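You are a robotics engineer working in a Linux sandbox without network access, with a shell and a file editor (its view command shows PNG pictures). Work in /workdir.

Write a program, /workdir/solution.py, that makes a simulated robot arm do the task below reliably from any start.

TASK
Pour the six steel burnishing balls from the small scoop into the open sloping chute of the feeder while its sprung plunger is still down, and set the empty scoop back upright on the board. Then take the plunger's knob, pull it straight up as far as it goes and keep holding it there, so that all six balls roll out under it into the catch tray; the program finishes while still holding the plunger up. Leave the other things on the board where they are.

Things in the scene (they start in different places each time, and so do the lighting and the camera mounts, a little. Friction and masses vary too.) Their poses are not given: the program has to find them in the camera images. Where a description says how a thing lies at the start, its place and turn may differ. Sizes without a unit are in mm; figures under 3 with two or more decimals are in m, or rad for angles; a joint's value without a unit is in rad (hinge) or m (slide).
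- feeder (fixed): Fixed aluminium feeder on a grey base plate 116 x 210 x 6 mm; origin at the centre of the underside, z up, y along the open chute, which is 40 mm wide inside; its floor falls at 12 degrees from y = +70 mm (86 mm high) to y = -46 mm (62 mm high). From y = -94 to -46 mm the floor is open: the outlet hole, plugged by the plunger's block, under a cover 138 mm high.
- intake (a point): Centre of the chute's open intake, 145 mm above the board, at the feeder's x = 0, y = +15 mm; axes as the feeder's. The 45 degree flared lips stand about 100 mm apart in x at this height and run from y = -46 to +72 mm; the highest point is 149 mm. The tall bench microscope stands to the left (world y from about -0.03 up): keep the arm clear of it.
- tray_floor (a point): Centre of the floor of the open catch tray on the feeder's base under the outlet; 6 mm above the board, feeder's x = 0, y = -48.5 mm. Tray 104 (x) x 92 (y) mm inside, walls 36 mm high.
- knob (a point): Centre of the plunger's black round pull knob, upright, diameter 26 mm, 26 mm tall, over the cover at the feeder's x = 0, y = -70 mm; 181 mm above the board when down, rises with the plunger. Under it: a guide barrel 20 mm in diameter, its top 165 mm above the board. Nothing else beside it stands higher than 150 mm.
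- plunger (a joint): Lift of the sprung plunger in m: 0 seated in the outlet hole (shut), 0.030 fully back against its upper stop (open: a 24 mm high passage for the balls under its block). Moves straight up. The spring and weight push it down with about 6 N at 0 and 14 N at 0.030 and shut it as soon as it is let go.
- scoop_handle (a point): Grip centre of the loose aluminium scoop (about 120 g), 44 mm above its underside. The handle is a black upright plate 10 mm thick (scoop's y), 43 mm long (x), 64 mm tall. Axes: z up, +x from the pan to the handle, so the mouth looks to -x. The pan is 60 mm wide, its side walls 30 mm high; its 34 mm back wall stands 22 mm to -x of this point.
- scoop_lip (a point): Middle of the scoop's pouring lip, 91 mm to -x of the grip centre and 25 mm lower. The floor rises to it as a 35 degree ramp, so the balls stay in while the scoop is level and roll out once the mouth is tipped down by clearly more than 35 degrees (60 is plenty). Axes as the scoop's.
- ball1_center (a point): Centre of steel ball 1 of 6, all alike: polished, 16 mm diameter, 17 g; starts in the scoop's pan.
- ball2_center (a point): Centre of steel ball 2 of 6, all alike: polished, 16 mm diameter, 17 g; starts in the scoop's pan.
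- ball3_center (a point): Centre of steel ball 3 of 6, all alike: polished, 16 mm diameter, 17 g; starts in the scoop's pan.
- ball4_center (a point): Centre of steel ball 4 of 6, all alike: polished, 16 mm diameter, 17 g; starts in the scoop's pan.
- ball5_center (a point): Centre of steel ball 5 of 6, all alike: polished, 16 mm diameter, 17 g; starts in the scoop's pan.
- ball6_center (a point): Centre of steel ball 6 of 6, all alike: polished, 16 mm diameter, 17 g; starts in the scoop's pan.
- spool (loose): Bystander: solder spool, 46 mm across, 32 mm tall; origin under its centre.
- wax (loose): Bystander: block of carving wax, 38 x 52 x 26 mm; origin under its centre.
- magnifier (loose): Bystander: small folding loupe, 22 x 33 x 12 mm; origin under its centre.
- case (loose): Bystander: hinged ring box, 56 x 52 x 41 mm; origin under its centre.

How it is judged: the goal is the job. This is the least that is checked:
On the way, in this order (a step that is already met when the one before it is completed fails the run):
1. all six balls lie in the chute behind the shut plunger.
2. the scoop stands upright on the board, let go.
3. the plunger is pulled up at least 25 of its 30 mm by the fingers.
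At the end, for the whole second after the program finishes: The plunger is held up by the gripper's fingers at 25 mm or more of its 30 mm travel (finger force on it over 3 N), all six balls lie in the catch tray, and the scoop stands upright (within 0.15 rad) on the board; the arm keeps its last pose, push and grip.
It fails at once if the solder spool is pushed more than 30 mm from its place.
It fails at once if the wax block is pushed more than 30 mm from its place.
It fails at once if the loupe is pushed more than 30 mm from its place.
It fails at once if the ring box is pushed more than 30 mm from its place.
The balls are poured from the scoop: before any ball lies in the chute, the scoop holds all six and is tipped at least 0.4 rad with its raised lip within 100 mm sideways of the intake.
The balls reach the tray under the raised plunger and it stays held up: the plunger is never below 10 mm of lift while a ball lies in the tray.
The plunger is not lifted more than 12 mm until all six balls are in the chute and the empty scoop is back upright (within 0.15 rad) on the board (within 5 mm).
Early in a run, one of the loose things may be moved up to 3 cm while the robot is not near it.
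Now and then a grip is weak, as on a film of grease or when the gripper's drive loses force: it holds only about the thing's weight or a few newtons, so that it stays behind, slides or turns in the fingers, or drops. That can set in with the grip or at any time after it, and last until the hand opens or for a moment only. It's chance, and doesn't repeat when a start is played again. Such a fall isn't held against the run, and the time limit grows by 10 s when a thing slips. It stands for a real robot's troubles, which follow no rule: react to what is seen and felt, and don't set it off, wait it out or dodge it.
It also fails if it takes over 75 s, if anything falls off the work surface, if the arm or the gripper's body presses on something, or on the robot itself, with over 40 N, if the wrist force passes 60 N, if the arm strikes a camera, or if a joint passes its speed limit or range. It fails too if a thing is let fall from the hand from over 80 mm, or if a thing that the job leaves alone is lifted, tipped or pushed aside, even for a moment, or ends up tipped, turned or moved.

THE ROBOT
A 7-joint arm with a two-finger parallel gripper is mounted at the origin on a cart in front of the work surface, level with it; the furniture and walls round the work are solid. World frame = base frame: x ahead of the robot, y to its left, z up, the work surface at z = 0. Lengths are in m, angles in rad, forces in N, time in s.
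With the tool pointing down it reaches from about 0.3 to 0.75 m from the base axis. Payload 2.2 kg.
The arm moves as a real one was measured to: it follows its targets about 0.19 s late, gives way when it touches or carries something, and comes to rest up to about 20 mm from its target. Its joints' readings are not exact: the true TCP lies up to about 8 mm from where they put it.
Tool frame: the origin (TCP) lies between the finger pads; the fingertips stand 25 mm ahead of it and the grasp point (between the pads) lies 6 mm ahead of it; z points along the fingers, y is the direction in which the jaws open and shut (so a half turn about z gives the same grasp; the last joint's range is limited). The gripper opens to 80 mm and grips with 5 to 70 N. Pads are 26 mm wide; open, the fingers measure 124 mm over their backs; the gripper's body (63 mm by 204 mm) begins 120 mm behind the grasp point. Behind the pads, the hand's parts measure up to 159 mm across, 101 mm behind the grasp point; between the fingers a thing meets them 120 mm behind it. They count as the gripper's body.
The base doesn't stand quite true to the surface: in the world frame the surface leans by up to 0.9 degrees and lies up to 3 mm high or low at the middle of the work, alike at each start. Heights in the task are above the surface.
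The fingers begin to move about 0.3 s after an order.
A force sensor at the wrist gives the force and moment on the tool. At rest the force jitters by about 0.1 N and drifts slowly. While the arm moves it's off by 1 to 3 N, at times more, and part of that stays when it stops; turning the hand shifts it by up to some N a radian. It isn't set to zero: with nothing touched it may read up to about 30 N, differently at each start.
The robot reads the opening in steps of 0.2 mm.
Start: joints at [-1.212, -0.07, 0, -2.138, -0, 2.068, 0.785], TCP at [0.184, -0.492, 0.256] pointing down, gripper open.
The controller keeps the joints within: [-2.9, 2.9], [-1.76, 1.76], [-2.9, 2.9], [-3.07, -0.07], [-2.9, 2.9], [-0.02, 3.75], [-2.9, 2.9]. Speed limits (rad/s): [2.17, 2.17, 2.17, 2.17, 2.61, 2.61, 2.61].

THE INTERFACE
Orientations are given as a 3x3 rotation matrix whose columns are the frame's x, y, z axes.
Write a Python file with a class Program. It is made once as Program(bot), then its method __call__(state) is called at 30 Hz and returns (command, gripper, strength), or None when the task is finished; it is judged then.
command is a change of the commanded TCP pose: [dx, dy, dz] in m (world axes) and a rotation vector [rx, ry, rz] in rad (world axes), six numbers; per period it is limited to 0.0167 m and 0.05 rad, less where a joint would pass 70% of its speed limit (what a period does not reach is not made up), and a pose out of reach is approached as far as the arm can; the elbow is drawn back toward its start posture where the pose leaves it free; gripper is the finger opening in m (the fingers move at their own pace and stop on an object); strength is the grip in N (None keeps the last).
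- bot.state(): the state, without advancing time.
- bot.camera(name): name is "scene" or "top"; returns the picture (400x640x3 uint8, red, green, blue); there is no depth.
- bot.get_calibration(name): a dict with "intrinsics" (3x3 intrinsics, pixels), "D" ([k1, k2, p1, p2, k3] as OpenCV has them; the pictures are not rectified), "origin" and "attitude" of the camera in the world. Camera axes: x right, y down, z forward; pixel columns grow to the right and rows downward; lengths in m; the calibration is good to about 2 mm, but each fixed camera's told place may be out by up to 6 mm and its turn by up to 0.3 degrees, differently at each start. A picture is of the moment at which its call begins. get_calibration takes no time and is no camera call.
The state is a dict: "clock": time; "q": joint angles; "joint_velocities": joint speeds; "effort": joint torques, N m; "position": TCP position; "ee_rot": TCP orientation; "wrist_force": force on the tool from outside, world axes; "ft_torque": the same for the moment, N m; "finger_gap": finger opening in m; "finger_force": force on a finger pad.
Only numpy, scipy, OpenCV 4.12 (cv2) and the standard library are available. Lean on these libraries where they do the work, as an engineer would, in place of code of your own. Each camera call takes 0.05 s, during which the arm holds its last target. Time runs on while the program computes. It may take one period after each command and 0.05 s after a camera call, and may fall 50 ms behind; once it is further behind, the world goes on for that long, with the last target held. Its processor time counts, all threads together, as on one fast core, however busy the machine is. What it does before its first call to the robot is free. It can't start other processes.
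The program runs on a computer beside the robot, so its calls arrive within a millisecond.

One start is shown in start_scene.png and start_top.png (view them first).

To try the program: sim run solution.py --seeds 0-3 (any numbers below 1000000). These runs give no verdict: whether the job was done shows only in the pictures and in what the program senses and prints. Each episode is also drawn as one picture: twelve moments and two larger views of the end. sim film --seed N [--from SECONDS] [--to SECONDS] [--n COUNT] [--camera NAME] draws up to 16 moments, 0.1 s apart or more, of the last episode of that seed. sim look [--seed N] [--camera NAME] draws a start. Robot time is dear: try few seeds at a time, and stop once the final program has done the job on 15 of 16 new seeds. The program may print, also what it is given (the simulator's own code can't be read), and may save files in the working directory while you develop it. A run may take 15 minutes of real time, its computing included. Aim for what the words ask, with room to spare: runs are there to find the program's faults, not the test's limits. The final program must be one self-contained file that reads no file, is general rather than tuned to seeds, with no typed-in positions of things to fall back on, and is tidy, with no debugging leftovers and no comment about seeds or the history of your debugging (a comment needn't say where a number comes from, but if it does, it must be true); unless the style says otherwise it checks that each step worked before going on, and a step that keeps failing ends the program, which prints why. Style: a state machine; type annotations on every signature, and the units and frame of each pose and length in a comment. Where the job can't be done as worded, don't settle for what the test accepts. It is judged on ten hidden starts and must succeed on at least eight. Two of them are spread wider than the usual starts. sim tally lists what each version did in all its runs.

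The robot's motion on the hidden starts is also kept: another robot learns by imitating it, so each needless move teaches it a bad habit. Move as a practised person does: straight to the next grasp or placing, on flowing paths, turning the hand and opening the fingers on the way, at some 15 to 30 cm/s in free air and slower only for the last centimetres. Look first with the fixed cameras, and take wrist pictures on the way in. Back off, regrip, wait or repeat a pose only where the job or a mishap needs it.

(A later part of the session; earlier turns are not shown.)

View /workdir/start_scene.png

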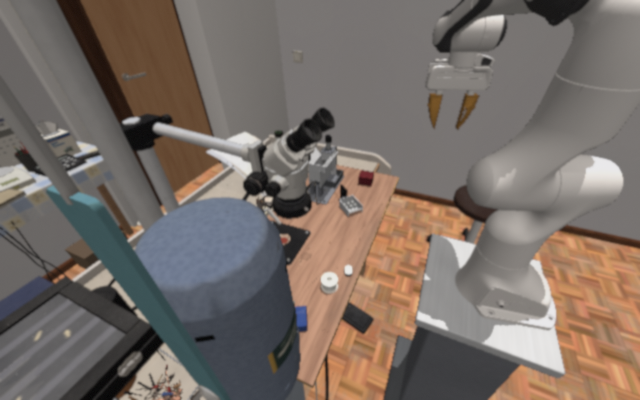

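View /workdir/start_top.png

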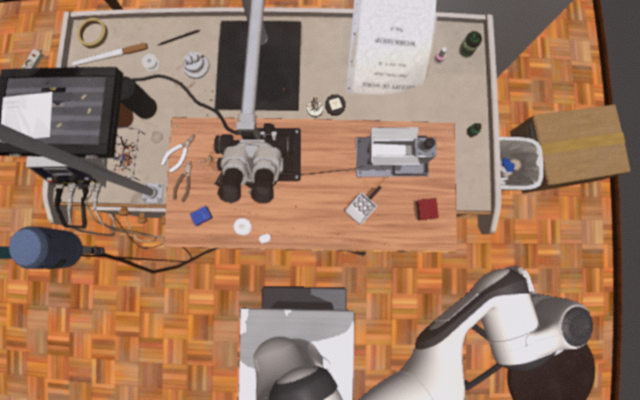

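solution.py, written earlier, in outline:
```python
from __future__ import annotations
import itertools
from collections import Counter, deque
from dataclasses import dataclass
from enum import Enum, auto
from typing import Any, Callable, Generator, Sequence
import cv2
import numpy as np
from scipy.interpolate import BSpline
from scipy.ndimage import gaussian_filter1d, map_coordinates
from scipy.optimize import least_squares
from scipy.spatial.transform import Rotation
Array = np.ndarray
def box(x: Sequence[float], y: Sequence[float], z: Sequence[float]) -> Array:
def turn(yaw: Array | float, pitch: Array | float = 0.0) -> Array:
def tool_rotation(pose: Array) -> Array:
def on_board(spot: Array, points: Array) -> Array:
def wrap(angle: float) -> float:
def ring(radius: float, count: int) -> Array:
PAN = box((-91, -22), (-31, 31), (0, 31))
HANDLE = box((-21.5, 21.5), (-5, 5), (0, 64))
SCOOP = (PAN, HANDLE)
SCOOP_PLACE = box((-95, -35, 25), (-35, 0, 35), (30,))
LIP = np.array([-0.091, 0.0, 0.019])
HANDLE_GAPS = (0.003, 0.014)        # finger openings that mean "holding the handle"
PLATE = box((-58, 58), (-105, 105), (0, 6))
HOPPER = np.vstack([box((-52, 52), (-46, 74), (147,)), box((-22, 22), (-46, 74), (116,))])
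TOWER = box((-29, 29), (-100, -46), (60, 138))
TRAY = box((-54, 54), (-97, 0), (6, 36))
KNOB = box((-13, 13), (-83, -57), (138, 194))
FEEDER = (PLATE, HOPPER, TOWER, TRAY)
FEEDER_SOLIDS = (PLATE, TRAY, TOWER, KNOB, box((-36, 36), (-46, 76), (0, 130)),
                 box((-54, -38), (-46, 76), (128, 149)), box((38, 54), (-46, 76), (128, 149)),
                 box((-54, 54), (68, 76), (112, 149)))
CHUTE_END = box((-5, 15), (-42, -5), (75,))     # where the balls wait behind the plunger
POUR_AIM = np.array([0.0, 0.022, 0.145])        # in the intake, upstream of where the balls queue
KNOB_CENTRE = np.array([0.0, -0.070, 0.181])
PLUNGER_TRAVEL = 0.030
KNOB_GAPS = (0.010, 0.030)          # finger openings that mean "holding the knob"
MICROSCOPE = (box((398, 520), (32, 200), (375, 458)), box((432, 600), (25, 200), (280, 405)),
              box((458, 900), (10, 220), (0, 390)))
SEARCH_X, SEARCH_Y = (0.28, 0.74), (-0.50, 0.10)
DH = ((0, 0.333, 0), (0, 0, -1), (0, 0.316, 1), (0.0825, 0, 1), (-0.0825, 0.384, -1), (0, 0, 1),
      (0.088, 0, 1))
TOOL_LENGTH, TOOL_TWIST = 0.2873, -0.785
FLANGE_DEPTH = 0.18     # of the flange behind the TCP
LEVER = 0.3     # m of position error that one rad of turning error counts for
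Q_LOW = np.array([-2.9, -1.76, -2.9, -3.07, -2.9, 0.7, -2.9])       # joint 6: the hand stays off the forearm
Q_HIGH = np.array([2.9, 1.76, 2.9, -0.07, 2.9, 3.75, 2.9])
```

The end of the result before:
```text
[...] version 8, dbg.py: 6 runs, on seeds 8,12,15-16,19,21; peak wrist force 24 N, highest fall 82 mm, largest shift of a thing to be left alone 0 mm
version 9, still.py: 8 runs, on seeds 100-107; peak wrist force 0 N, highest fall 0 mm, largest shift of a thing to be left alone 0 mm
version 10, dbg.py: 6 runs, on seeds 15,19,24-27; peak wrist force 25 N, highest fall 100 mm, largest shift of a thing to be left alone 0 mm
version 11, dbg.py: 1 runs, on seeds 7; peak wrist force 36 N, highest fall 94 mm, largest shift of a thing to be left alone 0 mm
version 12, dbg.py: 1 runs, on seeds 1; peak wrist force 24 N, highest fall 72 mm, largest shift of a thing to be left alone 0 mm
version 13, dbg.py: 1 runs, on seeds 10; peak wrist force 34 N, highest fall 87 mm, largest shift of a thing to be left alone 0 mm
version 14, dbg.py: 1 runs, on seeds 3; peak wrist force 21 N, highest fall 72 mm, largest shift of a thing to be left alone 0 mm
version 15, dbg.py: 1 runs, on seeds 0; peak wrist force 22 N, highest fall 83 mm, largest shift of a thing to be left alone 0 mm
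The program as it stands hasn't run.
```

```bash
cd /workdir && sed -n 1000,1100p solution.py; sim --help; sim tally --help; sim tally | head -20; cat pl.py; ls pics | head -30
```

```text
            yield
        return Step.HOLD

    def hold(self) -> Handler:
        """Keep the plunger against its stop while the balls roll out, then see that none is left."""
        end = self.state["clock"] + 0.9
        while self.state["clock"] < end:
            if self.knob_slipped():
                return self.retry("the knob has slipped", Step.REGRIP_KNOB)
            self.draw(0.003 * (HOLD_FORCE - self.pull_force()))
            yield
        if self.pull_force() < HOLD_FORCE - 4:
            return self.retry("the plunger has come off its stop", Step.PULL)
        picture = self.look()
        print("HOLD", round(self.rise(), 4), (self.wrench(5) - self.unloaded)[:3].round(1), round(picture.ball_contrast(self.feeder, -0.024), 2))
        if not picture.shows(on_board(self.feeder, CHUTE_END), -0.01):
            print("The arm hides the chute, so it was not seen to be empty.")
        elif picture.ball_contrast(self.feeder, -0.024) > BALL_CONTRAST:
            if self.mishaps[Step.HOLD] >= 2:
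                raise GiveUp("a ball still seems to lie in the chute; the plunger stays held up")
            return self.retry("a ball seems to be stuck at the plunger", Step.FREE_BALLS)
        return Step.DONE

    def free_balls(self) -> Handler:
        """Let the plunger down by about half its travel, which pushes a wedged ball back."""
        low, end = self.rise() - 0.008, self.state["clock"] + 1.5
        while self.rise() > low and self.state["clock"] < end and self.pull_force() > 5:
            self.draw(-0.04)
            yield
        return Step.PULL

    def regrip_knob(self) -> Handler:
        """Let go, check the hand's place in the camera and come down round the knob again."""
        self.halt()
        yield from self.open(KNOB_OPENING, 0.035)
        self.look()
        here = self.servo.pose
        route = [waypoint(here, 0.1), waypoint(self.knob_grasp, 0.05)]
        if self.step_before in (Step.REACH_KNOB, Step.REGRIP_KNOB):       # after a bump, come in from above
            above = backed(self.knob_grasp, 0.06)
            route[1:1] = [waypoint(np.r_[here[:2], above[2], here[3:]]), waypoint(above, 0.12)]
        if (yield from self.follow(route, self.bumped)):
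            return self.retry("the hand bumped into something", Step.REGRIP_KNOB)
        return Step.GRIP_KNOB
usage: sim [-h] {run,look,film,tally} ...

positional arguments:
  {run,look,film,tally}

options:
  -h, --help            show this help message and exit
usage: sim tally [-h] [program]

positional arguments:
  program

options:
  -h, --help  show this help message and exit
versions 1-3: 27 runs
version 4, dbg.py: 1 runs, on seeds 7; peak wrist force 25 N, highest fall 86 mm, largest shift of a thing to be left alone 0 mm
version 5, dbg.py: 1 runs, on seeds 7; peak wrist force 23 N, highest fall 99 mm, largest shift of a thing to be left alone 0 mm
version 6, dbg.py: 2 runs, on seeds 4,13; peak wrist force 22 N, highest fall 86 mm, largest shift of a thing to be left alone 0 mm
version 7, dbg.py: 3 runs, on seeds 10,13,16; peak wrist force 23 N, highest fall 101 mm, largest shift of a thing to be left alone 0 mm
version 8, dbg.py: 6 runs, on seeds 8,12,15-16,19,21; peak wrist force 24 N, highest fall 82 mm, largest shift of a thing to be left alone 0 mm
version 9, still.py: 8 runs, on seeds 100-107; peak wrist force 0 N, highest fall 0 mm, largest shift of a thing to be left alone 0 mm
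version 10, dbg.py: 6 runs, on seeds 15,19,24-27; peak wrist force 25 N, highest fall 100 mm, largest shift of a thing to be left alone 0 mm
version 11, dbg.py: 1 runs, on seeds 7; peak wrist force 36 N, highest fall 94 mm, largest shift of a thing to be left alone 0 mm
version 12, dbg.py: 1 runs, on seeds 1; peak wrist force 24 N, highest fall 72 mm, largest shift of a thing to be left alone 0 mm
version 13, dbg.py: 1 runs, on seeds 10; peak wrist force 34 N, highest fall 87 mm, largest shift of a thing to be left alone 0 mm
version 14, dbg.py: 1 runs, on seeds 3; peak wrist force 21 N, highest fall 72 mm, largest shift of a thing to be left alone 0 mm
version 15, dbg.py: 1 runs, on seeds 0; peak wrist force 22 N, highest fall 83 mm, largest shift of a thing to be left alone 0 mm
The program as it stands hasn't run.
import pickle,sys;from plot import *
d=pickle.load(open(f'runs/{sys.argv[1]}.pkl','rb'));l=d['log']
if len(sys.argv)>2: l=[a for a in l if float(sys.argv[2])<a[0]['clock']<float(sys.argv[3])]
g=lambda k:np.array([a[0][k] for a in l]);t=g('clock');c=np.array([a[1] for a in l]);p=g('position')
F=g('wrist_force');M=g('ft_torque');R=g('ee_rot')
cd=np.c_[[np.interp(t-.23,t,c[:,k]) for k in range(3)]].T
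plot(t,[('z',np.c_[c[:,2],p[:,2]]),('speed',np.r_[0,np.linalg.norm(np.diff(p,axis=0),axis=1)/np.diff(t)]),('ang',c[:,3:]),('err',np.clip(p-cd,-.02,.02)),('trim',np.array([a[2][:3] for a in l])),('F',F-F[0]),('F',np.clip(F-F[0],-5,5)),('Mt',np.clip(np.einsum('nij,ni->nj',R,M-M[0]),-.4,.4)),('gap/ff',np.c_[g('finger_gap')*1e3,g('finger_force')])])
film_27_7.png
film_28_7.png
film_29_7.png
film_30_4.png
film_31_13.png
film_32_13.png
film_33_10.png
film_34_16.png
film_35_19.png
film_36_21.png
film_37_12.png
film_38_15.png
film_39_16.png
film_40_8.png
film_48_100.png
film_48_101.png
film_48_102.png
film_48_103.png
film_48_104.png
film_48_105.png
film_48_106.png
film_48_107.png
film_49_19.png
film_50_15.png
film_51_24.png
film_52_25.png
film_53_26.png
film_54_27.png
film_55_7.png
film_56_1.png
```

```bash
cd /workdir && cat > lip.py <<'E'
import pickle,sys
from solution import *
for f in sys.argv[1:]:
    d=pickle.load(open(f'runs/{f}.pkl','rb'));l=d['log'];sc=d['scoop'];fe=d['feeder'];g=d['grasp']
    P=[i for i,a in enumerate(l) if a[3]=='POUR'];S=[i for i,a in enumerate(l) if a[3]=='SET_DOWN']
    s0=l[P[0]][0];off=np.r_[(g[:2]-l[P[0]][1][:2]),0]
    pts=np.vstack([LIP,box(np.arange(-91,22,3),(-31,0,31),(0,))])
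    loc=(on_board(sc,pts)-(s0['position']+off))@s0['ee_rot'];up=s0['ee_rot'][2]
    out=[];mins={}
    for i in P+S:
        s=l[i][0];w=(s['position']+off+loc@s['ee_rot'].T-np.r_[fe[:2],0])@turn(fe[2])
        tip=np.arccos(np.clip((s['ee_rot']@up)[2],-1,1))
        c=clearance(w[1:],[box((48,54),(-46,76),(140,149)),box((-54,-48),(-46,76),(140,149)),box((-54,54),(68,76),(112,149))]).min()
        mins[l[i][3]]=min(mins.get(l[i][3],1),c);out.append((l[i][3],tip,w[0]*1e3,s['clock']))
    print(f,{k:round(v*1e3,1) for k,v in mins.items()},end=' ')
    for th in(.4,.6,.75,.9,1.0):
        o=next((o for o in out if o[1]>th),None)
        if o:print(th,o[2].round().astype(int),end=' ')
    print()
E
python3 lip.py 19 15 24 25 26 27 7 1 10
```

View /workdir/start_scene.png

```text
19 {'POUR': np.float64(7.3), 'SET_DOWN': np.float64(9.5)} 0.4 [ 28   9 182] 0.6 [ 21  12 182] 0.75 [ 13  12 174] 0.9 [ 12  12 171] 1.0 [ 14  14 168] 
15 {'POUR': np.float64(7.7), 'SET_DOWN': np.float64(8.7)} 0.4 [ 24  35 184] 0.6 [ 18  30 179] 0.75 [ 12  31 174] 0.9 [ 10  29 168] 1.0 [ 11  29 166] 
24 {'POUR': np.float64(10.4), 'SET_DOWN': np.float64(8.8)} 0.4 [ 22  29 185] 0.6 [ 15  30 176] 0.75 [ 14  29 175] 0.9 [ 14  31 174] 1.0 [ 13  31 173] 
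25 {'POUR': np.float64(8.1), 'SET_DOWN': np.float64(8.7)} 0.4 [ 24  33 183] 0.6 [ 21  29 180] 0.75 [ 14  30 174] 0.9 [ 10  30 170] 1.0 [ 10  29 166] 
26 {'POUR': np.float64(8.8), 'SET_DOWN': np.float64(10.5)} 0.4 [ 25  31 182] 0.6 [ 23  27 179] 0.75 [ 16  30 175] 0.9 [ 11  32 170] 1.0 [ 10  30 167] 
27 {'POUR': np.float64(5.5), 'SET_DOWN': np.float64(4.9)} 0.4 [ 10  32 179] 0.6 [  9  25 175] 0.75 [ 14  28 172] 0.9 [ 17  29 168] 1.0 [ 18  27 165] 
7 {'POUR': np.float64(8.4), 'SET_DOWN': np.float64(9.3)} 0.4 [ 25  31 183] 0.6 [ 21  27 180] 0.75 [ 15  30 175] 0.9 [ 10  29 170] 1.0 [ 10  29 167] 
1 {'POUR': np.float64(8.5), 'SET_DOWN': np.float64(7.7)} 0.4 [ 22  35 184] 0.6 [ 13  27 173] 0.75 [ 13  27 171] 0.9 [ 13  30 172] 1.0 [ 14  29 169] 
10 {'POUR': np.float64(8.3), 'SET_DOWN': np.float64(8.8)} 0.4 [ 25  37 184] 0.6 [ 18  31 179] 0.75 [ 12  30 174] 0.9 [ 10  29 168] 1.0 [ 12  27 166]
```

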